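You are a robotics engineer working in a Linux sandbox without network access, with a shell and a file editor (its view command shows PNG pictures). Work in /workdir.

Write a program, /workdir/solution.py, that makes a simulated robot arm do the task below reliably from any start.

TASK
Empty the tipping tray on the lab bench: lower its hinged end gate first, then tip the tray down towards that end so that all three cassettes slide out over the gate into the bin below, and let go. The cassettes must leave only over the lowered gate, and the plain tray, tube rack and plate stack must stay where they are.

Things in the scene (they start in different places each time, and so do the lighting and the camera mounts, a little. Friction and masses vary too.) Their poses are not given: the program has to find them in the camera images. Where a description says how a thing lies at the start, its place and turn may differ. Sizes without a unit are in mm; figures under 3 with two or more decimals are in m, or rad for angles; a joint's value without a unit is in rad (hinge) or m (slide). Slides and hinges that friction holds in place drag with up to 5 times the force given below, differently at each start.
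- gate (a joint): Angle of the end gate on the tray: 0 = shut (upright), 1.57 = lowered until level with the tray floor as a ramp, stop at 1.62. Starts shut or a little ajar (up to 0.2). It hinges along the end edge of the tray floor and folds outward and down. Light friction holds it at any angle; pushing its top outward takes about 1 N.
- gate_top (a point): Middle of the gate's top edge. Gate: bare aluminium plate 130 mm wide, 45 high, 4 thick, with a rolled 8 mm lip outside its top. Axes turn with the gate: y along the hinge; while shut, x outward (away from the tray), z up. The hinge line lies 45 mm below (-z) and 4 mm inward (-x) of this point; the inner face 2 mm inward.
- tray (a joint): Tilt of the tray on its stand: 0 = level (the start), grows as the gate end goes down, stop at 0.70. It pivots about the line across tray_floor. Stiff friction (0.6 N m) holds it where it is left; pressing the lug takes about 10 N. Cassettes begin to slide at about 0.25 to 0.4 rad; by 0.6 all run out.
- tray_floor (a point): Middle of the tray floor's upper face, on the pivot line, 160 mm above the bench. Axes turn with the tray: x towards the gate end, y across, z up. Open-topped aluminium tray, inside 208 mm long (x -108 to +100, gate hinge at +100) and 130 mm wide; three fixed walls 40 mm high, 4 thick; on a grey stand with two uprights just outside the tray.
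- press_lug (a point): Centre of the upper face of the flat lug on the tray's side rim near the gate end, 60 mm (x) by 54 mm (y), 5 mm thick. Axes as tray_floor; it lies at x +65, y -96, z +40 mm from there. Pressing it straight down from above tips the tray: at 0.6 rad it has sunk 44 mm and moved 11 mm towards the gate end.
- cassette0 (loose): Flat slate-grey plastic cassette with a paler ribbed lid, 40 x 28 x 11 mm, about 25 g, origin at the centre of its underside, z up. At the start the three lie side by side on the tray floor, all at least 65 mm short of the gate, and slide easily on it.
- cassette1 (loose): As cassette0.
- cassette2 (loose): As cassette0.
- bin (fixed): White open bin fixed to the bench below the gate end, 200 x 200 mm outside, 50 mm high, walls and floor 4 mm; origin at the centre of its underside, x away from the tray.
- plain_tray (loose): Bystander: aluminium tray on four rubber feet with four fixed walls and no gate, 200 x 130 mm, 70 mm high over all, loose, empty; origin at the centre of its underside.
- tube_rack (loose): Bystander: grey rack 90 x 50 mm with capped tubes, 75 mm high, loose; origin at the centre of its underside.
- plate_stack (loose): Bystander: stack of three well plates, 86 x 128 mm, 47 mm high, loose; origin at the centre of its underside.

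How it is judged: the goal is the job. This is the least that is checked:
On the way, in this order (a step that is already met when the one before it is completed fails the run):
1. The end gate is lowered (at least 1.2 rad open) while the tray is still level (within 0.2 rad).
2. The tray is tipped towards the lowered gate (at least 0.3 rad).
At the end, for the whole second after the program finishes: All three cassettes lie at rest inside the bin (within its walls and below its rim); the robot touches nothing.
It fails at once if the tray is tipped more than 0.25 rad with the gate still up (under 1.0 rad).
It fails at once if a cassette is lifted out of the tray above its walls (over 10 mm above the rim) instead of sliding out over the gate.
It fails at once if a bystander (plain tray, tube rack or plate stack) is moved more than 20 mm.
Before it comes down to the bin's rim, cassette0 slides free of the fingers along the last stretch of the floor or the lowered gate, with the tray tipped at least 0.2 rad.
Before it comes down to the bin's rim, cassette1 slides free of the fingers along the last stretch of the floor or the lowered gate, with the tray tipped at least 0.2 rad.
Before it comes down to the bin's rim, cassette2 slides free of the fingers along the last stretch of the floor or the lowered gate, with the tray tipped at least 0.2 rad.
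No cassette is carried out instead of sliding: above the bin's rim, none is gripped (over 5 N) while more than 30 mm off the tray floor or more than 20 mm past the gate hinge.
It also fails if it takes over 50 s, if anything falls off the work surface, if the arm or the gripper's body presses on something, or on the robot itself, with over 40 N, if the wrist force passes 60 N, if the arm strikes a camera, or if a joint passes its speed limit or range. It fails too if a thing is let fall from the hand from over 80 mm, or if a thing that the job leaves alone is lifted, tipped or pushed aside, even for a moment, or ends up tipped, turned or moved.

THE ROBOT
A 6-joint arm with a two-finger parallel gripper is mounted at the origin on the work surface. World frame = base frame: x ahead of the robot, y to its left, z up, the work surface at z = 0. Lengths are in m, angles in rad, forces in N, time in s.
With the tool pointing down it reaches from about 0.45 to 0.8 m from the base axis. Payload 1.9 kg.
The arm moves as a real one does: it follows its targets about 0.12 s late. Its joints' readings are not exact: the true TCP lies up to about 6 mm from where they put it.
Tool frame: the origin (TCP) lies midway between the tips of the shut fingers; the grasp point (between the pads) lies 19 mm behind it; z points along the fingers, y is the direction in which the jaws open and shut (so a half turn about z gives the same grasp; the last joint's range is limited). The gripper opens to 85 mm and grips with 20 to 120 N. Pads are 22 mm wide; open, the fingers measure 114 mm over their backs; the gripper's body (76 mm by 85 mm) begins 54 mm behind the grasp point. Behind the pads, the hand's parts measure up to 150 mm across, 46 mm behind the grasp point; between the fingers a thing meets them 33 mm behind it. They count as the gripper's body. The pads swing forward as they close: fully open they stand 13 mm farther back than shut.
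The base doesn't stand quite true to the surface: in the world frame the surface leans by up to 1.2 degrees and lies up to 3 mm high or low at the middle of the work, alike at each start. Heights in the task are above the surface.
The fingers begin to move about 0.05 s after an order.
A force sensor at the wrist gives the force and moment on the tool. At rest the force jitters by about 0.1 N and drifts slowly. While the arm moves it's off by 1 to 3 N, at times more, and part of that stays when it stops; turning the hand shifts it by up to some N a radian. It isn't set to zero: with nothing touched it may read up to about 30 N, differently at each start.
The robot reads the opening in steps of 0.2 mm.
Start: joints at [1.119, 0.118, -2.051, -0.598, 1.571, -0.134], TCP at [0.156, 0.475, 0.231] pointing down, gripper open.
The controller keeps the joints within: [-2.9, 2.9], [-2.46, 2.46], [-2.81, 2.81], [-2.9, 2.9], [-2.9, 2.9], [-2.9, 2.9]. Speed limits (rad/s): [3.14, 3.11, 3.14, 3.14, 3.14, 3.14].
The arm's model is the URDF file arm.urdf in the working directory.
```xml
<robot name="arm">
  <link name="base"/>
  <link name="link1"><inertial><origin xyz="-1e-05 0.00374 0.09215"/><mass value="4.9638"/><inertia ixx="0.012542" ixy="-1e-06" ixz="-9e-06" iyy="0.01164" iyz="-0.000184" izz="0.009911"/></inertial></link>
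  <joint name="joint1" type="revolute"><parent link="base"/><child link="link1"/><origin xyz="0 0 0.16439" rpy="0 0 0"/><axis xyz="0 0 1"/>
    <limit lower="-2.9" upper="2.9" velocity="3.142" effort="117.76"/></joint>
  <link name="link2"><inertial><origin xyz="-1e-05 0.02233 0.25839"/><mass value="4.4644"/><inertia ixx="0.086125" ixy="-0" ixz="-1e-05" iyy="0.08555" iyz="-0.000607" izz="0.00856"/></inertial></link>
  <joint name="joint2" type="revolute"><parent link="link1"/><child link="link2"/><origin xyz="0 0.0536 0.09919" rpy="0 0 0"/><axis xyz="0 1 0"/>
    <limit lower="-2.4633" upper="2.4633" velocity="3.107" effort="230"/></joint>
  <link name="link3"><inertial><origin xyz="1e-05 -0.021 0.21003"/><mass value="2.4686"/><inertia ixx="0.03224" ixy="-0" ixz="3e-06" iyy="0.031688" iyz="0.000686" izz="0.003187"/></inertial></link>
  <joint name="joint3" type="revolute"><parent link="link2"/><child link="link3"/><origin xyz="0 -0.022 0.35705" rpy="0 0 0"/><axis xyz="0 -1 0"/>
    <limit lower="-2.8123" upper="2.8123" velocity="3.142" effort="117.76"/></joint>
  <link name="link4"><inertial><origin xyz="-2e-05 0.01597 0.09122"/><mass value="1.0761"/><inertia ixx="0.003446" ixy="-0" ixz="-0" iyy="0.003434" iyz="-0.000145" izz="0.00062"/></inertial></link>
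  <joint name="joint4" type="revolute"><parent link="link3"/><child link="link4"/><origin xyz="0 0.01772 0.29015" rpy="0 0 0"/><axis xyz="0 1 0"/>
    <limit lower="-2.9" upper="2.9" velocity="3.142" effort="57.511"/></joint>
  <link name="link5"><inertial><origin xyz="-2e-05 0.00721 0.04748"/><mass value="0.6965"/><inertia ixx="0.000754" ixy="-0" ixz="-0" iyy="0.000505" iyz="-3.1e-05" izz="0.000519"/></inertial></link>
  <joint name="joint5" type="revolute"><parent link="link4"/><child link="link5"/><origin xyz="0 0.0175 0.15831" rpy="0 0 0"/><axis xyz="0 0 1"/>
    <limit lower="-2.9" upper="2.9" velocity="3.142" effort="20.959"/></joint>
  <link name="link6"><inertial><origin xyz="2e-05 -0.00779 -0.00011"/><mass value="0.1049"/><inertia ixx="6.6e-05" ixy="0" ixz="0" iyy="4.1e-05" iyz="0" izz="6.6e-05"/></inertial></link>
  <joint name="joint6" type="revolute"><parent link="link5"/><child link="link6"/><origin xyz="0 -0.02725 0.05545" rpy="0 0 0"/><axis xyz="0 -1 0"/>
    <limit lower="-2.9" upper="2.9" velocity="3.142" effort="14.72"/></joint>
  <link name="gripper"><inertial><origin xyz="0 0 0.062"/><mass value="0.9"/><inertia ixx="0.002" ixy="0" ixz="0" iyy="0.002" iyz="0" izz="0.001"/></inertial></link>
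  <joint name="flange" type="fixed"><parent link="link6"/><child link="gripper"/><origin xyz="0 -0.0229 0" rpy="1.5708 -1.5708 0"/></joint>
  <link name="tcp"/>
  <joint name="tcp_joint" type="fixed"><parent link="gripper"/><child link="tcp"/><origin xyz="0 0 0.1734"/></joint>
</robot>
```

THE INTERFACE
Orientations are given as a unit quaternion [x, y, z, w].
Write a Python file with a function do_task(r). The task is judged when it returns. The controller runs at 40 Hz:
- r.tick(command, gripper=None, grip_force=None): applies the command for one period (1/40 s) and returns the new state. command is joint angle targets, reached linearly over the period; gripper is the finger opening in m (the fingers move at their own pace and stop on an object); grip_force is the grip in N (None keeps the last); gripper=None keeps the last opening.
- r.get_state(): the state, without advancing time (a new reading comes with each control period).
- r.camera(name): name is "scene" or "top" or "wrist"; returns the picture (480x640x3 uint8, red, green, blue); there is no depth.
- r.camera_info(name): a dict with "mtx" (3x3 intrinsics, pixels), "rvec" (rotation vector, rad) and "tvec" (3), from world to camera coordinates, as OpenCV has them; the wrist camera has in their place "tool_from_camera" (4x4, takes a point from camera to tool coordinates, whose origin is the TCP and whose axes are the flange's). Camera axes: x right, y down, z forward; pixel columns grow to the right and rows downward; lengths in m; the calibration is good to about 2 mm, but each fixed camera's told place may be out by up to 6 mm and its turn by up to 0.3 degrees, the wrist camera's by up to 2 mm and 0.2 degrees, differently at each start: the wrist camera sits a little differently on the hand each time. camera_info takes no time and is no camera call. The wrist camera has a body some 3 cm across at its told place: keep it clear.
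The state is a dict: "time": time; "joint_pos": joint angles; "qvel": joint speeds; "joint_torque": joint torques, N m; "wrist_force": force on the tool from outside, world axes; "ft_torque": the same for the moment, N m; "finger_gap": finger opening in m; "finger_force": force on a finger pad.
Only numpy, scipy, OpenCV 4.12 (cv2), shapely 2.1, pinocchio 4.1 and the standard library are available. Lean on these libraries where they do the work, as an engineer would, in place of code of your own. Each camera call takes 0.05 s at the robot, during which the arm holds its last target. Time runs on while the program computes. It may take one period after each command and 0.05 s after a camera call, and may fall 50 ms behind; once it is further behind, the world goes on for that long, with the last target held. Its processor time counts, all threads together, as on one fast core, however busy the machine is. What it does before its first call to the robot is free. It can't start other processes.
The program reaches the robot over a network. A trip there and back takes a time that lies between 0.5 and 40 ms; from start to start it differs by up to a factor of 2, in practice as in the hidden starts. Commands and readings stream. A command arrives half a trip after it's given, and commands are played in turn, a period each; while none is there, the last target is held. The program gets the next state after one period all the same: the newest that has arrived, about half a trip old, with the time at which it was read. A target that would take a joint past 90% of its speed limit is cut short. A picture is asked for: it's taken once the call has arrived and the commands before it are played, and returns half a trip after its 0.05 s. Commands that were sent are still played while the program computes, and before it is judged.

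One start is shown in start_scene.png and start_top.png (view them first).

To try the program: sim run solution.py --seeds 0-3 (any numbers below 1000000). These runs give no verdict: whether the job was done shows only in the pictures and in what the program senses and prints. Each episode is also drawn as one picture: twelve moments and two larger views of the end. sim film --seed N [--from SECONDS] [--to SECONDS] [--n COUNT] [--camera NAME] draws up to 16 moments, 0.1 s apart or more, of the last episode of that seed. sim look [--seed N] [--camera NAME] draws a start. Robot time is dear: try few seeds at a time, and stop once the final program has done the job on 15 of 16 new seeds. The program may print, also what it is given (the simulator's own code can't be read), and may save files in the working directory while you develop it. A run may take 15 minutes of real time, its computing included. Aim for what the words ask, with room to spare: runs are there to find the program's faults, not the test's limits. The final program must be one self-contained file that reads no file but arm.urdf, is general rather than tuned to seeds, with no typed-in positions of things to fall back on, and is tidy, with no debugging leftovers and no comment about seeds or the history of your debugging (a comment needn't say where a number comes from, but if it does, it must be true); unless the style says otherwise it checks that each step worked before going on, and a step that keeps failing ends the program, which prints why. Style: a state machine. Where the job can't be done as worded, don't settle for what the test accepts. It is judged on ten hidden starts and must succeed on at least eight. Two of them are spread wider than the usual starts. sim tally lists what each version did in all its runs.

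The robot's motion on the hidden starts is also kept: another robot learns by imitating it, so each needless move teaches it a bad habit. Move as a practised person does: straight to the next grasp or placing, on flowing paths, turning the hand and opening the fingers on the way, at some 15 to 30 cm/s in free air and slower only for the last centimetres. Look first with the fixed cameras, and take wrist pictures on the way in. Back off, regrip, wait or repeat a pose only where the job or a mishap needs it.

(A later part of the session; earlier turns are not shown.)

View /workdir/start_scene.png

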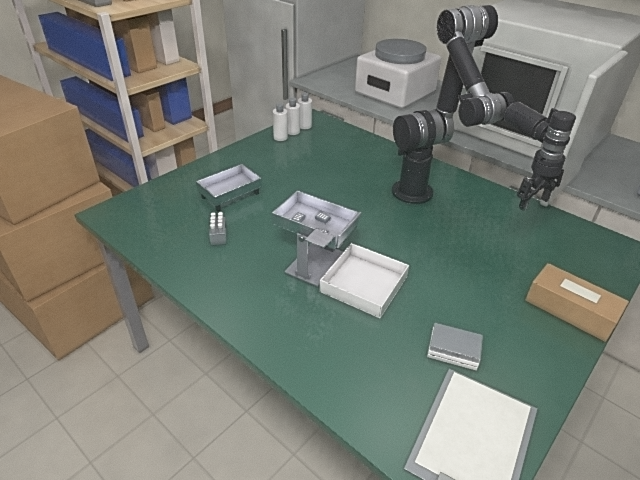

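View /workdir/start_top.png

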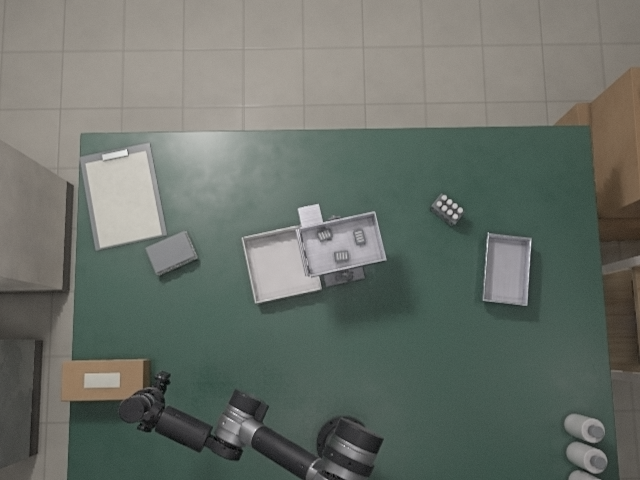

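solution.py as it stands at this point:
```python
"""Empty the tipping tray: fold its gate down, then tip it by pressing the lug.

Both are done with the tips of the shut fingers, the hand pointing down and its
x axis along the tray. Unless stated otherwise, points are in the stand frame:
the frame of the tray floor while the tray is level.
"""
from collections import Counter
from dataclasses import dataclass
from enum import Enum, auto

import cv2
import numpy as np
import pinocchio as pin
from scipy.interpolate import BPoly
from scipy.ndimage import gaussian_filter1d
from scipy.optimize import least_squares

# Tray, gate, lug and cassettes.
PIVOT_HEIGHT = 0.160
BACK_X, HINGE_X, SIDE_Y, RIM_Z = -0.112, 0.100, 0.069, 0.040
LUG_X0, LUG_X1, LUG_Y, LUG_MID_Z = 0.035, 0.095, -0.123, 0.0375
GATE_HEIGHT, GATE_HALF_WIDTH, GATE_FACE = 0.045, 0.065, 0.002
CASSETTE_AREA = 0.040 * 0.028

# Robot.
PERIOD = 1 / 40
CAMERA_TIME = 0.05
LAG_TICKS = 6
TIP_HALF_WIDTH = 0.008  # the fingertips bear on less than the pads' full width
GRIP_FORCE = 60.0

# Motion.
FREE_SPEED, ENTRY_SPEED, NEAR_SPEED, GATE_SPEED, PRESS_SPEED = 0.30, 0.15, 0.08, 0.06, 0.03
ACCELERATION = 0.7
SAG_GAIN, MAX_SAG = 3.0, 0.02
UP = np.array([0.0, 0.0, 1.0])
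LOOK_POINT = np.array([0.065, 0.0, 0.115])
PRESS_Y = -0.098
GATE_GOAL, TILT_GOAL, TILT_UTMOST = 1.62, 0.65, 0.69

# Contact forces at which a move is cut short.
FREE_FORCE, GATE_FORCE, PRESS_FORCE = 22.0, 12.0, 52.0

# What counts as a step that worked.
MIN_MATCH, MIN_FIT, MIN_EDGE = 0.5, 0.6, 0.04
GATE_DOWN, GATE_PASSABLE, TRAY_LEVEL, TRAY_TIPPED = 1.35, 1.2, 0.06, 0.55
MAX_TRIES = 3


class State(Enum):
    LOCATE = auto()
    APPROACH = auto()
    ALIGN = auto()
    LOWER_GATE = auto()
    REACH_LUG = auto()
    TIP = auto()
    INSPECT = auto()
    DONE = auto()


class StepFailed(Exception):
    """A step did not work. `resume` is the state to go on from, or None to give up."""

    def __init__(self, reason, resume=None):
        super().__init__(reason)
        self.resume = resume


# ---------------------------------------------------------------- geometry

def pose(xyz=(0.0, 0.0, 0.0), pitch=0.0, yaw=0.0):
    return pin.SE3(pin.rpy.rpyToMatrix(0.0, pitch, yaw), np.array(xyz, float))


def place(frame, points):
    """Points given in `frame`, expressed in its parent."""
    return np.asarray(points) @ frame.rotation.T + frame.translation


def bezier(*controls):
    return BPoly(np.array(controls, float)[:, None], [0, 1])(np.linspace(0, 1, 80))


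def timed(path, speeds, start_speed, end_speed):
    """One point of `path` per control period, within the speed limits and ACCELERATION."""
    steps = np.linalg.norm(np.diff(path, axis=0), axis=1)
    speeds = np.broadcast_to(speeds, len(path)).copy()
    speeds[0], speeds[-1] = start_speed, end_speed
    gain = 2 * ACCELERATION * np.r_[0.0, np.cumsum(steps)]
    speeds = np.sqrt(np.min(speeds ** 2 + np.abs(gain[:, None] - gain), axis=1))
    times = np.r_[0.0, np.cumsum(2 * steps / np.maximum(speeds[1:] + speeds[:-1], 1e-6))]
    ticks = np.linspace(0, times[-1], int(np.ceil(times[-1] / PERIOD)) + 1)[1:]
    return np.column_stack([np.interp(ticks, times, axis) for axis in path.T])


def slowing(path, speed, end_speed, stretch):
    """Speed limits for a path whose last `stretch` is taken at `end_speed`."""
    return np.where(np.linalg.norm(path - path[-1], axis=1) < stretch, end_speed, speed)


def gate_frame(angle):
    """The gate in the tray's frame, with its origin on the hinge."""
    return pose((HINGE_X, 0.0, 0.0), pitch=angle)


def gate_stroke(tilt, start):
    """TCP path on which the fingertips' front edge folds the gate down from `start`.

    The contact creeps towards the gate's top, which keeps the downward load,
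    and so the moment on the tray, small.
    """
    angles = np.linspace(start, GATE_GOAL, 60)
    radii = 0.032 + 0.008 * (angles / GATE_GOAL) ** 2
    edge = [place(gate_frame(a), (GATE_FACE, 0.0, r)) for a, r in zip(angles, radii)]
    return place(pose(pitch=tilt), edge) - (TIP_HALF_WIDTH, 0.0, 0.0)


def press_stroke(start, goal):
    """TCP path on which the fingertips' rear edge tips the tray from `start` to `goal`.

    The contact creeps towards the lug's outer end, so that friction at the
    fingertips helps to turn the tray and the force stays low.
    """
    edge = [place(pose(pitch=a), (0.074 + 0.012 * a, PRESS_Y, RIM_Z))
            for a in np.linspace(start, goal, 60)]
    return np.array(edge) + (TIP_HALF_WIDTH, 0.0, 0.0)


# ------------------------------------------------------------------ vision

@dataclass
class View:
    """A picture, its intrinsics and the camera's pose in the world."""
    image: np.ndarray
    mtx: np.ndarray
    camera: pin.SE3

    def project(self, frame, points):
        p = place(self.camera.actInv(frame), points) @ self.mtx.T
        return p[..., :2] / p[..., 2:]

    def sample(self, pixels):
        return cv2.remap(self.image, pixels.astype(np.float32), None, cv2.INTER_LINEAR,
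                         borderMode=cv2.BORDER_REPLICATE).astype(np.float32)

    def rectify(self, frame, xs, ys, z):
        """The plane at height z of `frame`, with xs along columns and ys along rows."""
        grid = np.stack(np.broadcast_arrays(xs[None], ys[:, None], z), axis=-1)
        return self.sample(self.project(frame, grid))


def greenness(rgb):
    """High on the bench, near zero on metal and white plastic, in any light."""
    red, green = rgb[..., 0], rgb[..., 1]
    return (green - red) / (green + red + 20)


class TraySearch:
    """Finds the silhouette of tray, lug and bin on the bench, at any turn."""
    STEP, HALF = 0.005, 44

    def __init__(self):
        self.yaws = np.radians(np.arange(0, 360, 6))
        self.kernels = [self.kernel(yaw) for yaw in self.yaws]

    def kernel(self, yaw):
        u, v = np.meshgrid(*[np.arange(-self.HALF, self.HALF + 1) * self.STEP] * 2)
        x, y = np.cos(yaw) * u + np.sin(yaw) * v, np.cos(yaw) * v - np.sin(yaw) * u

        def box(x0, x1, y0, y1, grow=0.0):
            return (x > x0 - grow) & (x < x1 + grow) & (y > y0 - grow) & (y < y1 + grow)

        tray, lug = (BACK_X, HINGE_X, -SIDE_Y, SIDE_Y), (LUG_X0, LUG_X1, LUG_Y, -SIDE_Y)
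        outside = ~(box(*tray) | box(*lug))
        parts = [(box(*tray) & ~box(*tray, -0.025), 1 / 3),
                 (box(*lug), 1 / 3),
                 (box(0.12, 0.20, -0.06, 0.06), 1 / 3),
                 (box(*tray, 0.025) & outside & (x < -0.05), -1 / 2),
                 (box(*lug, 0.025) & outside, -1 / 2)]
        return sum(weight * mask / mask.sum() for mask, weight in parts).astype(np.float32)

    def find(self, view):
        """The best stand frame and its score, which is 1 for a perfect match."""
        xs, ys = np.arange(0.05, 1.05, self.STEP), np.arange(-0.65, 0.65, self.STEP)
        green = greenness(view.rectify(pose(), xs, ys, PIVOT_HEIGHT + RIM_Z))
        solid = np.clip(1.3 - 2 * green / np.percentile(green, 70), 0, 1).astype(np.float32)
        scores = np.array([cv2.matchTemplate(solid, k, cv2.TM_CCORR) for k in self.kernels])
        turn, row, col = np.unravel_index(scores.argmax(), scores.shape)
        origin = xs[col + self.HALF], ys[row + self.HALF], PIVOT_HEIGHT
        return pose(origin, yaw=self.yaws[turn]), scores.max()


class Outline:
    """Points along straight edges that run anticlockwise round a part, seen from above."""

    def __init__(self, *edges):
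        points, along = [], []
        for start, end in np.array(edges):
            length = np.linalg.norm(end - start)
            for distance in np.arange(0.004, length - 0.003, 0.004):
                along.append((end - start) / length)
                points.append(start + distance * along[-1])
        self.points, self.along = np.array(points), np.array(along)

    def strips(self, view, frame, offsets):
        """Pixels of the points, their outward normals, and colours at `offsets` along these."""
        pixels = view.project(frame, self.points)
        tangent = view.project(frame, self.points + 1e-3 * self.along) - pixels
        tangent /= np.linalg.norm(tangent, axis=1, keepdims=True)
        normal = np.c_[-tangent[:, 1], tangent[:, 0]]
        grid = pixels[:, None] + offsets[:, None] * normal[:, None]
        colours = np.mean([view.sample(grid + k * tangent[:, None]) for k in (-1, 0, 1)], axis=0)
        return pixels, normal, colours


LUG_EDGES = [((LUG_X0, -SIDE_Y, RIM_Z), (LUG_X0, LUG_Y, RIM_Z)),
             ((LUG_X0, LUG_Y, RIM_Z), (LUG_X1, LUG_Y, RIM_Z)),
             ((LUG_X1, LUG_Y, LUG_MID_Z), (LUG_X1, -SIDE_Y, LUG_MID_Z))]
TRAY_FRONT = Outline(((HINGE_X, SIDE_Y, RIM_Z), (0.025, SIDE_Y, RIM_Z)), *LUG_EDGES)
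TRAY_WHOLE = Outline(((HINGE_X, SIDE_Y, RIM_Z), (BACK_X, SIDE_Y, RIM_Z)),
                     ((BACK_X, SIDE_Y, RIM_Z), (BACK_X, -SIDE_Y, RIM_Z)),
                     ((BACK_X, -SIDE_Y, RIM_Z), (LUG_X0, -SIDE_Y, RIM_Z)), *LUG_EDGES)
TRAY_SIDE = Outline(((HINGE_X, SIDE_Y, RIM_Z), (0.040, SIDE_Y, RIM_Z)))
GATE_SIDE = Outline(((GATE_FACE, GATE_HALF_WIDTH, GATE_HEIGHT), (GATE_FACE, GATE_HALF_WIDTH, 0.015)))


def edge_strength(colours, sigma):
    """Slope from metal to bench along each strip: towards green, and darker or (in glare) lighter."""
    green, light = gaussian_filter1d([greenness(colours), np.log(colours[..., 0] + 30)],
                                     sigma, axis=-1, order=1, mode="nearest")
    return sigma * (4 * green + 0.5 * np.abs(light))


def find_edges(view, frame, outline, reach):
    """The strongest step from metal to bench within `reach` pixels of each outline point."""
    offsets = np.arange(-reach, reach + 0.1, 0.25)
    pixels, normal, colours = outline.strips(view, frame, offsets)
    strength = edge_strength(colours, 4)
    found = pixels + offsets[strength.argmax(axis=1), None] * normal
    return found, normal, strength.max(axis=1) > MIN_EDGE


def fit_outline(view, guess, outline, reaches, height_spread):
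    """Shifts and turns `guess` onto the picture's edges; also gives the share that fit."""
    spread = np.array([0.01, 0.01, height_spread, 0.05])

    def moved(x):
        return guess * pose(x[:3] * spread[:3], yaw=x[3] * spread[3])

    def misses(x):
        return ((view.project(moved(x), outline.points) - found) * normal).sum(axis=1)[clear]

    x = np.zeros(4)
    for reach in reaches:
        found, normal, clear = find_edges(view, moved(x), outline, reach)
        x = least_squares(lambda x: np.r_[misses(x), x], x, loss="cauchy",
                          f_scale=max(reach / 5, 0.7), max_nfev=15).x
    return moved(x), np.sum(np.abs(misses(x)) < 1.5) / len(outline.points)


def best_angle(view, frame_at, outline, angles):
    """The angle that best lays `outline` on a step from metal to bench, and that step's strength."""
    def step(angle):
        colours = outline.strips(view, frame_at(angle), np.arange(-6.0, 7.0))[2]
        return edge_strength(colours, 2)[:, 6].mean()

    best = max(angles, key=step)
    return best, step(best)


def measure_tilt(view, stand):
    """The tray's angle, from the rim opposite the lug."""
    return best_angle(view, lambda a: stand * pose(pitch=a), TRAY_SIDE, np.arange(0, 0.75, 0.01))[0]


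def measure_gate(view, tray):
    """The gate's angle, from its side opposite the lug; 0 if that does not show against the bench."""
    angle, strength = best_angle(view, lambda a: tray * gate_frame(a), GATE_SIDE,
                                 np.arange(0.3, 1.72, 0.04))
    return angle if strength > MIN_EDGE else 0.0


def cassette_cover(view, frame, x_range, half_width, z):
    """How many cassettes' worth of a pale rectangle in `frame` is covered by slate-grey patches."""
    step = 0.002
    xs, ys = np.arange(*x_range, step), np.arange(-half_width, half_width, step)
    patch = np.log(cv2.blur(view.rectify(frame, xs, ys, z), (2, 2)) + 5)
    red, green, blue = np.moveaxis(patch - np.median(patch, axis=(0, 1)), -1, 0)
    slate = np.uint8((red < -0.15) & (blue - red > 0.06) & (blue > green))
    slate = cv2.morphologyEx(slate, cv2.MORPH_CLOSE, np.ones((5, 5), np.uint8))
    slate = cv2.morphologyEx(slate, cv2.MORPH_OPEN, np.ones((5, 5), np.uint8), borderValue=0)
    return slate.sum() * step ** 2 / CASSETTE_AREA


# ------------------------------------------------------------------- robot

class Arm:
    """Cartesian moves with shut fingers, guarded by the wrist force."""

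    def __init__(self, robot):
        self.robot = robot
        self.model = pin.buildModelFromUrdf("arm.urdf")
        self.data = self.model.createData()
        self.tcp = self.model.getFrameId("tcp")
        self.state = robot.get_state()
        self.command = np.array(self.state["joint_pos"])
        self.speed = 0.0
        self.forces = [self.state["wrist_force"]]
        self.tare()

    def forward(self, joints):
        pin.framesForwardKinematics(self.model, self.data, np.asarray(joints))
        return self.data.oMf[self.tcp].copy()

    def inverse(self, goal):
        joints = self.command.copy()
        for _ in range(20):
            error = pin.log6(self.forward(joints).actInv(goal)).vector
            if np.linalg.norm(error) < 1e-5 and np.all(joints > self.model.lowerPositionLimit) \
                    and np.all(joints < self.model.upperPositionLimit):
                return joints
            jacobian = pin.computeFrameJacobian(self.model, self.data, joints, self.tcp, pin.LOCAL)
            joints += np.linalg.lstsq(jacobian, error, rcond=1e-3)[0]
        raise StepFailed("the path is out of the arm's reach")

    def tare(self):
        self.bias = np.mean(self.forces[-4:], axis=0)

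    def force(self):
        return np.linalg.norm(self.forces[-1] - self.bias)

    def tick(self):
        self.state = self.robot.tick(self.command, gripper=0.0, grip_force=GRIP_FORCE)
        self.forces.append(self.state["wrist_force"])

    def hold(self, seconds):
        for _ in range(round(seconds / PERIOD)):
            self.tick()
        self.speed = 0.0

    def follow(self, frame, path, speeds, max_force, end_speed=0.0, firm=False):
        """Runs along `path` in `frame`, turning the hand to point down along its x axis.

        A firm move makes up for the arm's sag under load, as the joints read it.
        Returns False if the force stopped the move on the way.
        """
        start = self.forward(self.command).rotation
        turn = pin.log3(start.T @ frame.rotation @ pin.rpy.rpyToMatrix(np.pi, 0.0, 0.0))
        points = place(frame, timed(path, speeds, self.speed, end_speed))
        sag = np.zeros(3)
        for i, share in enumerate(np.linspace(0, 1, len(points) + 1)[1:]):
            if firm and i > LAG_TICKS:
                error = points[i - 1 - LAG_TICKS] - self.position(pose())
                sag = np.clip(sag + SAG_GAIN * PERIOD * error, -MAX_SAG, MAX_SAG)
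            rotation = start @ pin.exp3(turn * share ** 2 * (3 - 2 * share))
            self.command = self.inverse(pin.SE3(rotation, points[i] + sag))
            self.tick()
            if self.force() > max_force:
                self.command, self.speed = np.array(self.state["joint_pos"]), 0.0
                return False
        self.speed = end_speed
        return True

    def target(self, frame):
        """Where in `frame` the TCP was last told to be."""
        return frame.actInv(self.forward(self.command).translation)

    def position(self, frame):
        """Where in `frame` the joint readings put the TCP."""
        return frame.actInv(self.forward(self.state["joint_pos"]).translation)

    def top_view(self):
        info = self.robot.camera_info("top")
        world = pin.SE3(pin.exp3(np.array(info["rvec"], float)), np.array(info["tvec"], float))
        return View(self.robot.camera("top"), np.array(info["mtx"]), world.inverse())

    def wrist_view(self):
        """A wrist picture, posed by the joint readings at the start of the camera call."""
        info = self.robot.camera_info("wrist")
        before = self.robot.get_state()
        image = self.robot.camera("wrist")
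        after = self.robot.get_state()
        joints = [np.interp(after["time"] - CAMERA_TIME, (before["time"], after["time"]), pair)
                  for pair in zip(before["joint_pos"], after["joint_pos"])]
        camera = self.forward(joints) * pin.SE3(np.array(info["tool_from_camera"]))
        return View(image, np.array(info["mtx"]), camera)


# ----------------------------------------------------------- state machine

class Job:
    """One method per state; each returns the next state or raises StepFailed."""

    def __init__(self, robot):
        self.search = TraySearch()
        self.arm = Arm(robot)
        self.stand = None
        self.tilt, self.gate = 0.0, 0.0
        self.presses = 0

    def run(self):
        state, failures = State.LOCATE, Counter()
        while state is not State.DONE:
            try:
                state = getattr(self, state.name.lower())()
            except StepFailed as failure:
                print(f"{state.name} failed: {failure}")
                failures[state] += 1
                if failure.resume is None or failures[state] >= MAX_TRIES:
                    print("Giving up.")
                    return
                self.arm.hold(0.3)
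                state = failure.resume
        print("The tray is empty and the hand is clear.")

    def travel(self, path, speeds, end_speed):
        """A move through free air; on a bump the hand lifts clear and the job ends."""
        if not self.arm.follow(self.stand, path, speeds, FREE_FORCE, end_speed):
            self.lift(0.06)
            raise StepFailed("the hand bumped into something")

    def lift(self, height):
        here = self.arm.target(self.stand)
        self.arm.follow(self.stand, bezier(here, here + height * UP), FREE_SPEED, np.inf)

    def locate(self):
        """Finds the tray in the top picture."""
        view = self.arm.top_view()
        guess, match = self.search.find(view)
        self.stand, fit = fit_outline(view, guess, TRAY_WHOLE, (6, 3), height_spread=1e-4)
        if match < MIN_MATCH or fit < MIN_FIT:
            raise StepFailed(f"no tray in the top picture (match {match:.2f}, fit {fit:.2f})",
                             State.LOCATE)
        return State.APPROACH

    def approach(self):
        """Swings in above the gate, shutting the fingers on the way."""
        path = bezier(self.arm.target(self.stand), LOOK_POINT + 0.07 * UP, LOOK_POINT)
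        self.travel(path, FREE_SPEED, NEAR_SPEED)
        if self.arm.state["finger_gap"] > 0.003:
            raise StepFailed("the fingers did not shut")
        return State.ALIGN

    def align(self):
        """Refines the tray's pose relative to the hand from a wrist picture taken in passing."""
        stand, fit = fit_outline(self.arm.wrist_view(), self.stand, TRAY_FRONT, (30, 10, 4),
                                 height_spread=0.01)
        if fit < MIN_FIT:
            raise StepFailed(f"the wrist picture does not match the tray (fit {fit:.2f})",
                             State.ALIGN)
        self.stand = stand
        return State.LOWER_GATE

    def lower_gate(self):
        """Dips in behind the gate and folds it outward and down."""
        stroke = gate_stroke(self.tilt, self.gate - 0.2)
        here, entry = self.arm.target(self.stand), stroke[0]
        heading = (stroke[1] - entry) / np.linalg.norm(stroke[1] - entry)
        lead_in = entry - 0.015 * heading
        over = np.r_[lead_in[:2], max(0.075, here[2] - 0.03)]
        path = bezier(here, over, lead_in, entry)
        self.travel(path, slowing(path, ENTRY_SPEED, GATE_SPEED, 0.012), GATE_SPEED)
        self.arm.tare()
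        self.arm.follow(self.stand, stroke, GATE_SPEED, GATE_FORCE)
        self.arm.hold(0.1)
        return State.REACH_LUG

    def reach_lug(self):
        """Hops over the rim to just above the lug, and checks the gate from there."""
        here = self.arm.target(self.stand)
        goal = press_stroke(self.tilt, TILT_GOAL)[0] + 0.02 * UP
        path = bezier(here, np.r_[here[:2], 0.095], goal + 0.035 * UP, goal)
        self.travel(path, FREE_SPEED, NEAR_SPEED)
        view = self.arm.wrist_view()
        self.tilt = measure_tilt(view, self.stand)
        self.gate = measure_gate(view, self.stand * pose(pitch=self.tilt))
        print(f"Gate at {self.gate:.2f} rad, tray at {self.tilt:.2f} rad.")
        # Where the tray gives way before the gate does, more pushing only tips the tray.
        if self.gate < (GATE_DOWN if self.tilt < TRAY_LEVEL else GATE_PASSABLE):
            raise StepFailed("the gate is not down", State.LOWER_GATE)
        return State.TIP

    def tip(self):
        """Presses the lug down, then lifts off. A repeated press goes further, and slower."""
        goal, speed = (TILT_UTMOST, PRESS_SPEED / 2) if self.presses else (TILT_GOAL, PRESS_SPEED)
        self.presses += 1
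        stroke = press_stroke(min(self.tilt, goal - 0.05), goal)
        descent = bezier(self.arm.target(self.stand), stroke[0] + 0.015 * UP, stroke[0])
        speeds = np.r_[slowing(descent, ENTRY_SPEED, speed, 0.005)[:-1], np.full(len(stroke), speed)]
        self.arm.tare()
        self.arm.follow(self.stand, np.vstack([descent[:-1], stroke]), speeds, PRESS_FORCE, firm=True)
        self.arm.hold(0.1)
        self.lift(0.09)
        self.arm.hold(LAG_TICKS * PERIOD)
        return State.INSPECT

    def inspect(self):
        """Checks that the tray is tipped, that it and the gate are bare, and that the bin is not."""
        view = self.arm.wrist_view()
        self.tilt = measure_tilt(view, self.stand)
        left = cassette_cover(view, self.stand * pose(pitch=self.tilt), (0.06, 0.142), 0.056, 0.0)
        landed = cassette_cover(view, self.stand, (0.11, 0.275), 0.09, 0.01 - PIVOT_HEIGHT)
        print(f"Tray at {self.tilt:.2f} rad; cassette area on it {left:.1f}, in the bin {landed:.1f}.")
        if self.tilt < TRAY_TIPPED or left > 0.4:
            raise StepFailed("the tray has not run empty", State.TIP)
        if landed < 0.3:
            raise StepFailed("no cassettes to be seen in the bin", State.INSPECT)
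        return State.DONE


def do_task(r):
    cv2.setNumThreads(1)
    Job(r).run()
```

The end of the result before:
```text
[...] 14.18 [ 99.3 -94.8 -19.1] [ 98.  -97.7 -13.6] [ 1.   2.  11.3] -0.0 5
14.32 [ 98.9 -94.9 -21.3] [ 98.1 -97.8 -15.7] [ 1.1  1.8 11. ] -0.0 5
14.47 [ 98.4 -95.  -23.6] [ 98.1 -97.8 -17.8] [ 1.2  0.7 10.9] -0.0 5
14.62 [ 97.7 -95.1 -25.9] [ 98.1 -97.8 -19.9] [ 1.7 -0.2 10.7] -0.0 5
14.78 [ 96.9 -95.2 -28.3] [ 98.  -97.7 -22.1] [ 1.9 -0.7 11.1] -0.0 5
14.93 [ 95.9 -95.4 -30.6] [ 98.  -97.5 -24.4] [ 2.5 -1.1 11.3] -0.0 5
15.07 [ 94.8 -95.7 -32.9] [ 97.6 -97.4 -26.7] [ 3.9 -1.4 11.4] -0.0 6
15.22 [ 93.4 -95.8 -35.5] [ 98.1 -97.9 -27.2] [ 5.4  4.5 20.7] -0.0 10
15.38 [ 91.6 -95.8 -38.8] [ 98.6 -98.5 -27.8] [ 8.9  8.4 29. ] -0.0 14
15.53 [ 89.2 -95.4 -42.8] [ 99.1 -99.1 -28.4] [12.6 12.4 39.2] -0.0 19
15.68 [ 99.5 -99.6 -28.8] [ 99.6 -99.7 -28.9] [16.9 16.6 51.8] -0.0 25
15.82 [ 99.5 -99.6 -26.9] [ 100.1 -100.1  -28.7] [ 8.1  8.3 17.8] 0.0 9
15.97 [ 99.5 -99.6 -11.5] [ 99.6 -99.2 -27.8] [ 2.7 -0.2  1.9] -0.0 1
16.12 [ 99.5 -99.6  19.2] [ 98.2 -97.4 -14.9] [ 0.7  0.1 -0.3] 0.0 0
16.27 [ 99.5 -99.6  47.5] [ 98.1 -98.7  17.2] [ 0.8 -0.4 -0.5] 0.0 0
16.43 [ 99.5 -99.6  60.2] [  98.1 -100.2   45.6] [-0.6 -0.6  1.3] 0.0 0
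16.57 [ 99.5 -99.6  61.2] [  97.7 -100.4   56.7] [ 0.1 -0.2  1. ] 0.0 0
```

```bash
cd /workdir; sed -i "s/(red < -0.15) & (blue - red > 0.06) & (blue > green)/(red < -0.25) \& (blue > red + 0.02) \& (blue > green - 0.02)/; s/22.0, 12.0, 52.0/22.0, 12.0, 50.0/; s/landed < 0.3/landed < 0.5/; s/^# Contact forces at which a move is cut short\./# Forces at which a move is cut short./" solution.py; cat solution.py; python3 -m pyflakes solution.py; sim run solution.py --seeds 2000-2007
```

```text
"""Empty the tipping tray: fold its gate down, then tip it by pressing the lug.

Both are done with the tips of the shut fingers, the hand pointing down and its
x axis along the tray. Unless stated otherwise, points are in the stand frame:
the frame of the tray floor while the tray is level.
"""
from collections import Counter
from dataclasses import dataclass
from enum import Enum, auto

import cv2
import numpy as np
import pinocchio as pin
from scipy.interpolate import BPoly
from scipy.ndimage import gaussian_filter1d
from scipy.optimize import least_squares

# Tray, gate, lug and cassettes.
PIVOT_HEIGHT = 0.160
BACK_X, HINGE_X, SIDE_Y, RIM_Z = -0.112, 0.100, 0.069, 0.040
LUG_X0, LUG_X1, LUG_Y, LUG_MID_Z = 0.035, 0.095, -0.123, 0.0375
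GATE_HEIGHT, GATE_HALF_WIDTH, GATE_FACE = 0.045, 0.065, 0.002
CASSETTE_AREA = 0.040 * 0.028

# Robot.
PERIOD = 1 / 40
CAMERA_TIME = 0.05
LAG_TICKS = 6
TIP_HALF_WIDTH = 0.008  # the fingertips bear on less than the pads' full width
GRIP_FORCE = 60.0

# Motion.
FREE_SPEED, ENTRY_SPEED, NEAR_SPEED, GATE_SPEED, PRESS_SPEED = 0.30, 0.15, 0.08, 0.06, 0.03
ACCELERATION = 0.7
SAG_GAIN, MAX_SAG = 3.0, 0.02
UP = np.array([0.0, 0.0, 1.0])
LOOK_POINT = np.array([0.065, 0.0, 0.115])
PRESS_Y = -0.098
GATE_GOAL, TILT_GOAL, TILT_UTMOST = 1.62, 0.65, 0.69

# Forces at which a move is cut short.
FREE_FORCE, GATE_FORCE, PRESS_FORCE = 22.0, 12.0, 50.0

# What counts as a step that worked.
MIN_MATCH, MIN_FIT, MIN_EDGE = 0.5, 0.6, 0.04
GATE_DOWN, GATE_PASSABLE, TRAY_LEVEL, TRAY_TIPPED = 1.35, 1.2, 0.06, 0.55
MAX_TRIES = 3


class State(Enum):
    LOCATE = auto()
    APPROACH = auto()
    ALIGN = auto()
    LOWER_GATE = auto()
    REACH_LUG = auto()
    TIP = auto()
    INSPECT = auto()
    DONE = auto()


class StepFailed(Exception):
    """A step did not work. `resume` is the state to go on from, or None to give up."""

    def __init__(self, reason, resume=None):
        super().__init__(reason)
        self.resume = resume


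# ---------------------------------------------------------------- geometry

def pose(xyz=(0.0, 0.0, 0.0), pitch=0.0, yaw=0.0):
    return pin.SE3(pin.rpy.rpyToMatrix(0.0, pitch, yaw), np.array(xyz, float))


def place(frame, points):
    """Points given in `frame`, expressed in its parent."""
    return np.asarray(points) @ frame.rotation.T + frame.translation


def bezier(*controls):
    return BPoly(np.array(controls, float)[:, None], [0, 1])(np.linspace(0, 1, 80))


def timed(path, speeds, start_speed, end_speed):
    """One point of `path` per control period, within the speed limits and ACCELERATION."""
    steps = np.linalg.norm(np.diff(path, axis=0), axis=1)
    speeds = np.broadcast_to(speeds, len(path)).copy()
    speeds[0], speeds[-1] = start_speed, end_speed
    gain = 2 * ACCELERATION * np.r_[0.0, np.cumsum(steps)]
    speeds = np.sqrt(np.min(speeds ** 2 + np.abs(gain[:, None] - gain), axis=1))
    times = np.r_[0.0, np.cumsum(2 * steps / np.maximum(speeds[1:] + speeds[:-1], 1e-6))]
    ticks = np.linspace(0, times[-1], int(np.ceil(times[-1] / PERIOD)) + 1)[1:]
    return np.column_stack([np.interp(ticks, times, axis) for axis in path.T])


def slowing(path, speed, end_speed, stretch):
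    """Speed limits for a path whose last `stretch` is taken at `end_speed`."""
    return np.where(np.linalg.norm(path - path[-1], axis=1) < stretch, end_speed, speed)


def gate_frame(angle):
    """The gate in the tray's frame, with its origin on the hinge."""
    return pose((HINGE_X, 0.0, 0.0), pitch=angle)


def gate_stroke(tilt, start):
    """TCP path on which the fingertips' front edge folds the gate down from `start`.

    The contact creeps towards the gate's top, which keeps the downward load,
    and so the moment on the tray, small.
    """
    angles = np.linspace(start, GATE_GOAL, 60)
    radii = 0.032 + 0.008 * (angles / GATE_GOAL) ** 2
    edge = [place(gate_frame(a), (GATE_FACE, 0.0, r)) for a, r in zip(angles, radii)]
    return place(pose(pitch=tilt), edge) - (TIP_HALF_WIDTH, 0.0, 0.0)


def press_stroke(start, goal):
    """TCP path on which the fingertips' rear edge tips the tray from `start` to `goal`.

    The contact creeps towards the lug's outer end, so that friction at the
    fingertips helps to turn the tray and the force stays low.
    """
    edge = [place(pose(pitch=a), (0.074 + 0.012 * a, PRESS_Y, RIM_Z))
            for a in np.linspace(start, goal, 60)]
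    return np.array(edge) + (TIP_HALF_WIDTH, 0.0, 0.0)


# ------------------------------------------------------------------ vision

@dataclass
class View:
    """A picture, its intrinsics and the camera's pose in the world."""
    image: np.ndarray
    mtx: np.ndarray
    camera: pin.SE3

    def project(self, frame, points):
        p = place(self.camera.actInv(frame), points) @ self.mtx.T
        return p[..., :2] / p[..., 2:]

    def sample(self, pixels):
        return cv2.remap(self.image, pixels.astype(np.float32), None, cv2.INTER_LINEAR,
                         borderMode=cv2.BORDER_REPLICATE).astype(np.float32)

    def rectify(self, frame, xs, ys, z):
        """The plane at height z of `frame`, with xs along columns and ys along rows."""
        grid = np.stack(np.broadcast_arrays(xs[None], ys[:, None], z), axis=-1)
        return self.sample(self.project(frame, grid))


def greenness(rgb):
    """High on the bench, near zero on metal and white plastic, in any light."""
    red, green = rgb[..., 0], rgb[..., 1]
    return (green - red) / (green + red + 20)


class TraySearch:
    """Finds the silhouette of tray, lug and bin on the bench, at any turn."""
    STEP, HALF = 0.005, 44

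    def __init__(self):
        self.yaws = np.radians(np.arange(0, 360, 6))
        self.kernels = [self.kernel(yaw) for yaw in self.yaws]

    def kernel(self, yaw):
        u, v = np.meshgrid(*[np.arange(-self.HALF, self.HALF + 1) * self.STEP] * 2)
        x, y = np.cos(yaw) * u + np.sin(yaw) * v, np.cos(yaw) * v - np.sin(yaw) * u

        def box(x0, x1, y0, y1, grow=0.0):
            return (x > x0 - grow) & (x < x1 + grow) & (y > y0 - grow) & (y < y1 + grow)

        tray, lug = (BACK_X, HINGE_X, -SIDE_Y, SIDE_Y), (LUG_X0, LUG_X1, LUG_Y, -SIDE_Y)
        outside = ~(box(*tray) | box(*lug))
        parts = [(box(*tray) & ~box(*tray, -0.025), 1 / 3),
                 (box(*lug), 1 / 3),
                 (box(0.12, 0.20, -0.06, 0.06), 1 / 3),
                 (box(*tray, 0.025) & outside & (x < -0.05), -1 / 2),
                 (box(*lug, 0.025) & outside, -1 / 2)]
        return sum(weight * mask / mask.sum() for mask, weight in parts).astype(np.float32)

    def find(self, view):
        """The best stand frame and its score, which is 1 for a perfect match."""
        xs, ys = np.arange(0.05, 1.05, self.STEP), np.arange(-0.65, 0.65, self.STEP)
        green = greenness(view.rectify(pose(), xs, ys, PIVOT_HEIGHT + RIM_Z))
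        solid = np.clip(1.3 - 2 * green / np.percentile(green, 70), 0, 1).astype(np.float32)
        scores = np.array([cv2.matchTemplate(solid, k, cv2.TM_CCORR) for k in self.kernels])
        turn, row, col = np.unravel_index(scores.argmax(), scores.shape)
        origin = xs[col + self.HALF], ys[row + self.HALF], PIVOT_HEIGHT
        return pose(origin, yaw=self.yaws[turn]), scores.max()


class Outline:
    """Points along straight edges that run anticlockwise round a part, seen from above."""

    def __init__(self, *edges):
        points, along = [], []
        for start, end in np.array(edges):
            length = np.linalg.norm(end - start)
            for distance in np.arange(0.004, length - 0.003, 0.004):
                along.append((end - start) / length)
                points.append(start + distance * along[-1])
        self.points, self.along = np.array(points), np.array(along)

    def strips(self, view, frame, offsets):
        """Pixels of the points, their outward normals, and colours at `offsets` along these."""
        pixels = view.project(frame, self.points)
        tangent = view.project(frame, self.points + 1e-3 * self.along) - pixels
        tangent /= np.linalg.norm(tangent, axis=1, keepdims=True)
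        normal = np.c_[-tangent[:, 1], tangent[:, 0]]
        grid = pixels[:, None] + offsets[:, None] * normal[:, None]
        colours = np.mean([view.sample(grid + k * tangent[:, None]) for k in (-1, 0, 1)], axis=0)
        return pixels, normal, colours


LUG_EDGES = [((LUG_X0, -SIDE_Y, RIM_Z), (LUG_X0, LUG_Y, RIM_Z)),
             ((LUG_X0, LUG_Y, RIM_Z), (LUG_X1, LUG_Y, RIM_Z)),
             ((LUG_X1, LUG_Y, LUG_MID_Z), (LUG_X1, -SIDE_Y, LUG_MID_Z))]
TRAY_FRONT = Outline(((HINGE_X, SIDE_Y, RIM_Z), (0.025, SIDE_Y, RIM_Z)), *LUG_EDGES)
TRAY_WHOLE = Outline(((HINGE_X, SIDE_Y, RIM_Z), (BACK_X, SIDE_Y, RIM_Z)),
                     ((BACK_X, SIDE_Y, RIM_Z), (BACK_X, -SIDE_Y, RIM_Z)),
                     ((BACK_X, -SIDE_Y, RIM_Z), (LUG_X0, -SIDE_Y, RIM_Z)), *LUG_EDGES)
TRAY_SIDE = Outline(((HINGE_X, SIDE_Y, RIM_Z), (0.040, SIDE_Y, RIM_Z)))
GATE_SIDE = Outline(((GATE_FACE, GATE_HALF_WIDTH, GATE_HEIGHT), (GATE_FACE, GATE_HALF_WIDTH, 0.015)))


def edge_strength(colours, sigma):
    """Slope from metal to bench along each strip: towards green, and darker or (in glare) lighter."""
    green, light = gaussian_filter1d([greenness(colours), np.log(colours[..., 0] + 30)],
                                     sigma, axis=-1, order=1, mode="nearest")
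    return sigma * (4 * green + 0.5 * np.abs(light))


def find_edges(view, frame, outline, reach):
    """The strongest step from metal to bench within `reach` pixels of each outline point."""
    offsets = np.arange(-reach, reach + 0.1, 0.25)
    pixels, normal, colours = outline.strips(view, frame, offsets)
    strength = edge_strength(colours, 4)
    found = pixels + offsets[strength.argmax(axis=1), None] * normal
    return found, normal, strength.max(axis=1) > MIN_EDGE


def fit_outline(view, guess, outline, reaches, height_spread):
    """Shifts and turns `guess` onto the picture's edges; also gives the share that fit."""
    spread = np.array([0.01, 0.01, height_spread, 0.05])

    def moved(x):
        return guess * pose(x[:3] * spread[:3], yaw=x[3] * spread[3])

    def misses(x):
        return ((view.project(moved(x), outline.points) - found) * normal).sum(axis=1)[clear]

    x = np.zeros(4)
    for reach in reaches:
        found, normal, clear = find_edges(view, moved(x), outline, reach)
        x = least_squares(lambda x: np.r_[misses(x), x], x, loss="cauchy",
                          f_scale=max(reach / 5, 0.7), max_nfev=15).x
    return moved(x), np.sum(np.abs(misses(x)) < 1.5) / len(outline.points)


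def best_angle(view, frame_at, outline, angles):
    """The angle that best lays `outline` on a step from metal to bench, and that step's strength."""
    def step(angle):
        colours = outline.strips(view, frame_at(angle), np.arange(-6.0, 7.0))[2]
        return edge_strength(colours, 2)[:, 6].mean()

    best = max(angles, key=step)
    return best, step(best)


def measure_tilt(view, stand):
    """The tray's angle, from the rim opposite the lug."""
    return best_angle(view, lambda a: stand * pose(pitch=a), TRAY_SIDE, np.arange(0, 0.75, 0.01))[0]


def measure_gate(view, tray):
    """The gate's angle, from its side opposite the lug; 0 if that does not show against the bench."""
    angle, strength = best_angle(view, lambda a: tray * gate_frame(a), GATE_SIDE,
                                 np.arange(0.3, 1.72, 0.04))
    return angle if strength > MIN_EDGE else 0.0


def cassette_cover(view, frame, x_range, half_width, z):
    """How many cassettes' worth of a pale rectangle in `frame` is covered by slate-grey patches."""
    step = 0.002
    xs, ys = np.arange(*x_range, step), np.arange(-half_width, half_width, step)
    patch = np.log(cv2.blur(view.rectify(frame, xs, ys, z), (2, 2)) + 5)
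    red, green, blue = np.moveaxis(patch - np.median(patch, axis=(0, 1)), -1, 0)
    slate = np.uint8((red < -0.25) & (blue > red + 0.02) & (blue > green - 0.02))
    slate = cv2.morphologyEx(slate, cv2.MORPH_CLOSE, np.ones((5, 5), np.uint8))
    slate = cv2.morphologyEx(slate, cv2.MORPH_OPEN, np.ones((5, 5), np.uint8), borderValue=0)
    return slate.sum() * step ** 2 / CASSETTE_AREA


# ------------------------------------------------------------------- robot

class Arm:
    """Cartesian moves with shut fingers, guarded by the wrist force."""

    def __init__(self, robot):
        self.robot = robot
        self.model = pin.buildModelFromUrdf("arm.urdf")
        self.data = self.model.createData()
        self.tcp = self.model.getFrameId("tcp")
        self.state = robot.get_state()
        self.command = np.array(self.state["joint_pos"])
        self.speed = 0.0
        self.forces = [self.state["wrist_force"]]
        self.tare()

    def forward(self, joints):
        pin.framesForwardKinematics(self.model, self.data, np.asarray(joints))
        return self.data.oMf[self.tcp].copy()

    def inverse(self, goal):
        joints = self.command.copy()
        for _ in range(20):
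            error = pin.log6(self.forward(joints).actInv(goal)).vector
            if np.linalg.norm(error) < 1e-5 and np.all(joints > self.model.lowerPositionLimit) \
                    and np.all(joints < self.model.upperPositionLimit):
                return joints
            jacobian = pin.computeFrameJacobian(self.model, self.data, joints, self.tcp, pin.LOCAL)
            joints += np.linalg.lstsq(jacobian, error, rcond=1e-3)[0]
        raise StepFailed("the path is out of the arm's reach")

    def tare(self):
        self.bias = np.mean(self.forces[-4:], axis=0)

    def force(self):
        return np.linalg.norm(self.forces[-1] - self.bias)

    def tick(self):
        self.state = self.robot.tick(self.command, gripper=0.0, grip_force=GRIP_FORCE)
        self.forces.append(self.state["wrist_force"])

    def hold(self, seconds):
        for _ in range(round(seconds / PERIOD)):
            self.tick()
        self.speed = 0.0

    def follow(self, frame, path, speeds, max_force, end_speed=0.0, firm=False):
        """Runs along `path` in `frame`, turning the hand to point down along its x axis.

        A firm move makes up for the arm's sag under load, as the joints read it.
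        Returns False if the force stopped the move on the way.
        """
        start = self.forward(self.command).rotation
        turn = pin.log3(start.T @ frame.rotation @ pin.rpy.rpyToMatrix(np.pi, 0.0, 0.0))
        points = place(frame, timed(path, speeds, self.speed, end_speed))
        sag = np.zeros(3)
        for i, share in enumerate(np.linspace(0, 1, len(points) + 1)[1:]):
            if firm and i > LAG_TICKS:
                error = points[i - 1 - LAG_TICKS] - self.position(pose())
                sag = np.clip(sag + SAG_GAIN * PERIOD * error, -MAX_SAG, MAX_SAG)
            rotation = start @ pin.exp3(turn * share ** 2 * (3 - 2 * share))
            self.command = self.inverse(pin.SE3(rotation, points[i] + sag))
            self.tick()
            if self.force() > max_force:
                self.command, self.speed = np.array(self.state["joint_pos"]), 0.0
                return False
        self.speed = end_speed
        return True

    def target(self, frame):
        """Where in `frame` the TCP was last told to be."""
        return frame.actInv(self.forward(self.command).translation)

    def position(self, frame):
        """Where in `frame` the joint readings put the TCP."""
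        return frame.actInv(self.forward(self.state["joint_pos"]).translation)

    def top_view(self):
        info = self.robot.camera_info("top")
        world = pin.SE3(pin.exp3(np.array(info["rvec"], float)), np.array(info["tvec"], float))
        return View(self.robot.camera("top"), np.array(info["mtx"]), world.inverse())

    def wrist_view(self):
        """A wrist picture, posed by the joint readings at the start of the camera call."""
        info = self.robot.camera_info("wrist")
        before = self.robot.get_state()
        image = self.robot.camera("wrist")
        after = self.robot.get_state()
        joints = [np.interp(after["time"] - CAMERA_TIME, (before["time"], after["time"]), pair)
                  for pair in zip(before["joint_pos"], after["joint_pos"])]
        camera = self.forward(joints) * pin.SE3(np.array(info["tool_from_camera"]))
        return View(image, np.array(info["mtx"]), camera)


# ----------------------------------------------------------- state machine

class Job:
    """One method per state; each returns the next state or raises StepFailed."""

    def __init__(self, robot):
        self.search = TraySearch()
        self.arm = Arm(robot)
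        self.stand = None
        self.tilt, self.gate = 0.0, 0.0
        self.presses = 0

    def run(self):
        state, failures = State.LOCATE, Counter()
        while state is not State.DONE:
            try:
                state = getattr(self, state.name.lower())()
            except StepFailed as failure:
                print(f"{state.name} failed: {failure}")
                failures[state] += 1
                if failure.resume is None or failures[state] >= MAX_TRIES:
                    print("Giving up.")
                    return
                self.arm.hold(0.3)
                state = failure.resume
        print("The tray is empty and the hand is clear.")

    def travel(self, path, speeds, end_speed):
        """A move through free air; on a bump the hand lifts clear and the job ends."""
        if not self.arm.follow(self.stand, path, speeds, FREE_FORCE, end_speed):
            self.lift(0.06)
            raise StepFailed("the hand bumped into something")

    def lift(self, height):
        here = self.arm.target(self.stand)
        self.arm.follow(self.stand, bezier(here, here + height * UP), FREE_SPEED, np.inf)

    def locate(self):
        """Finds the tray in the top picture."""
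        view = self.arm.top_view()
        guess, match = self.search.find(view)
        self.stand, fit = fit_outline(view, guess, TRAY_WHOLE, (6, 3), height_spread=1e-4)
        if match < MIN_MATCH or fit < MIN_FIT:
            raise StepFailed(f"no tray in the top picture (match {match:.2f}, fit {fit:.2f})",
                             State.LOCATE)
        return State.APPROACH

    def approach(self):
        """Swings in above the gate, shutting the fingers on the way."""
        path = bezier(self.arm.target(self.stand), LOOK_POINT + 0.07 * UP, LOOK_POINT)
        self.travel(path, FREE_SPEED, NEAR_SPEED)
        if self.arm.state["finger_gap"] > 0.003:
            raise StepFailed("the fingers did not shut")
        return State.ALIGN

    def align(self):
        """Refines the tray's pose relative to the hand from a wrist picture taken in passing."""
        stand, fit = fit_outline(self.arm.wrist_view(), self.stand, TRAY_FRONT, (30, 10, 4),
                                 height_spread=0.01)
        if fit < MIN_FIT:
            raise StepFailed(f"the wrist picture does not match the tray (fit {fit:.2f})",
                             State.ALIGN)
        self.stand = stand
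        return State.LOWER_GATE

    def lower_gate(self):
        """Dips in behind the gate and folds it outward and down."""
        stroke = gate_stroke(self.tilt, self.gate - 0.2)
        here, entry = self.arm.target(self.stand), stroke[0]
        heading = (stroke[1] - entry) / np.linalg.norm(stroke[1] - entry)
        lead_in = entry - 0.015 * heading
        over = np.r_[lead_in[:2], max(0.075, here[2] - 0.03)]
        path = bezier(here, over, lead_in, entry)
        self.travel(path, slowing(path, ENTRY_SPEED, GATE_SPEED, 0.012), GATE_SPEED)
        self.arm.tare()
        self.arm.follow(self.stand, stroke, GATE_SPEED, GATE_FORCE)
        self.arm.hold(0.1)
        return State.REACH_LUG

    def reach_lug(self):
        """Hops over the rim to just above the lug, and checks the gate from there."""
        here = self.arm.target(self.stand)
        goal = press_stroke(self.tilt, TILT_GOAL)[0] + 0.02 * UP
        path = bezier(here, np.r_[here[:2], 0.095], goal + 0.035 * UP, goal)
        self.travel(path, FREE_SPEED, NEAR_SPEED)
        view = self.arm.wrist_view()
        self.tilt = measure_tilt(view, self.stand)
        self.gate = measure_gate(view, self.stand * pose(pitch=self.tilt))
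        print(f"Gate at {self.gate:.2f} rad, tray at {self.tilt:.2f} rad.")
        # Where the tray gives way before the gate does, more pushing only tips the tray.
        if self.gate < (GATE_DOWN if self.tilt < TRAY_LEVEL else GATE_PASSABLE):
            raise StepFailed("the gate is not down", State.LOWER_GATE)
        return State.TIP

    def tip(self):
        """Presses the lug down, then lifts off. A repeated press goes further, and slower."""
        goal, speed = (TILT_UTMOST, PRESS_SPEED / 2) if self.presses else (TILT_GOAL, PRESS_SPEED)
        self.presses += 1
        stroke = press_stroke(min(self.tilt, goal - 0.05), goal)
        descent = bezier(self.arm.target(self.stand), stroke[0] + 0.015 * UP, stroke[0])
        speeds = np.r_[slowing(descent, ENTRY_SPEED, speed, 0.005)[:-1], np.full(len(stroke), speed)]
        self.arm.tare()
        self.arm.follow(self.stand, np.vstack([descent[:-1], stroke]), speeds, PRESS_FORCE, firm=True)
        self.arm.hold(0.1)
        self.lift(0.09)
        self.arm.hold(LAG_TICKS * PERIOD)
        return State.INSPECT

    def inspect(self):
        """Checks that the tray is tipped, that it and the gate are bare, and that the bin is not."""
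        view = self.arm.wrist_view()
        self.tilt = measure_tilt(view, self.stand)
        left = cassette_cover(view, self.stand * pose(pitch=self.tilt), (0.06, 0.142), 0.056, 0.0)
        landed = cassette_cover(view, self.stand, (0.11, 0.275), 0.09, 0.01 - PIVOT_HEIGHT)
        print(f"Tray at {self.tilt:.2f} rad; cassette area on it {left:.1f}, in the bin {landed:.1f}.")
        if self.tilt < TRAY_TIPPED or left > 0.4:
            raise StepFailed("the tray has not run empty", State.TIP)
        if landed < 0.5:
            raise StepFailed("no cassettes to be seen in the bin", State.INSPECT)
        return State.DONE


def do_task(r):
    cv2.setNumThreads(1)
    Job(r).run()
seed 2000: ran (10.59 s, 0.49 s of it while the program computed)
  peaks (forces smoothed over 0.04 s; joint_speed as a share of its limit): {'wrist_N': 14.58, 'joint_speed': 0.29}
  printed:
    Gate at 1.58 rad, tray at 0.00 rad.
    Tray at 0.62 rad; cassette area on it 0.0, in the bin 1.4.
    The tray is empty and the hand is clear.
seed 2001: ran (10.67 s, 0.43 s of it while the program computed)
  peaks (forces smoothed over 0.04 s; joint_speed as a share of its limit): {'wrist_N': 17.13, 'joint_speed': 0.35}
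  printed:
    Gate at 1.58 rad, tray at 0.01 rad.
    Tray at 0.64 rad; cassette area on it 0.0, in the bin 3.9.
    The tray is empty and the hand is clear.
seed 2002: ran (10.44 s, 0.53 s of it while the program computed)
  peaks (forces smoothed over 0.04 s; joint_speed as a share of its limit): {'wrist_N': 14.68, 'joint_speed': 0.26}
  printed:
    Gate at 1.50 rad, tray at 0.03 rad.
    Tray at 0.64 rad; cassette area on it 0.0, in the bin 3.5.
    The tray is empty and the hand is clear.
seed 2003: ran (10.22 s, 0.33 s of it while the program computed)
  peaks (forces smoothed over 0.04 s; joint_speed as a share of its limit): {'wrist_N': 18.2, 'joint_speed': 0.36}
  printed:
    Gate at 1.58 rad, tray at 0.02 rad.
    Tray at 0.66 rad; cassette area on it 0.0, in the bin 3.7.
    The tray is empty and the hand is clear.
seed 2004: ran (10.92 s, 0.32 s of it while the program computed)
  peaks (forces smoothed over 0.04 s; joint_speed as a share of its limit): {'wrist_N': 12.32, 'joint_speed': 0.38}
  printed:
    Gate at 1.54 rad, tray at 0.02 rad.
    Tray at 0.64 rad; cassette area on it 0.0, in the bin 1.3.
    The tray is empty and the hand is clear.
seed 2005: ran (10.07 s, 0.28 s of it while the program computed)
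  peaks (forces smoothed over 0.04 s; joint_speed as a share of its limit): {'wrist_N': 17.05, 'joint_speed': 0.34}
  printed:
    Gate at 1.54 rad, tray at 0.02 rad.
    Tray at 0.63 rad; cassette area on it 0.0, in the bin 3.1.
    The tray is empty and the hand is clear.
seed 2006: ran (10.38 s, 0.42 s of it while the program computed)
  peaks (forces smoothed over 0.04 s; joint_speed as a share of its limit): {'wrist_N': 15.03, 'joint_speed': 0.26}
  printed:
    Gate at 1.54 rad, tray at 0.00 rad.
    Tray at 0.62 rad; cassette area on it 0.0, in the bin 3.4.
    The tray is empty and the hand is clear.
seed 2007: ran (10.82 s, 0.56 s of it while the program computed)
  peaks (forces smoothed over 0.04 s; joint_speed as a share of its limit): {'wrist_N': 17.14, 'joint_speed': 0.33}
  printed:
    Gate at 1.54 rad, tray at 0.02 rad.
    Tray at 0.65 rad; cassette area on it 0.0, in the bin 3.3.
    The tray is empty and the hand is clear.
seed 2000 drawn, picture: /workdir/pics/film_23_2000.png
seed 2001 drawn, picture: /workdir/pics/film_23_2001.png
seed 2002 drawn, picture: /workdir/pics/film_23_2002.png
seed 2003 drawn, picture: /workdir/pics/film_23_2003.png
seed 2004 drawn, picture: /workdir/pics/film_23_2004.png
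seed 2005 drawn, picture: /workdir/pics/film_23_2005.png
seed 2006 drawn, picture: /workdir/pics/film_23_2006.png
seed 2007 drawn, picture: /workdir/pics/film_23_2007.png
8 run
```

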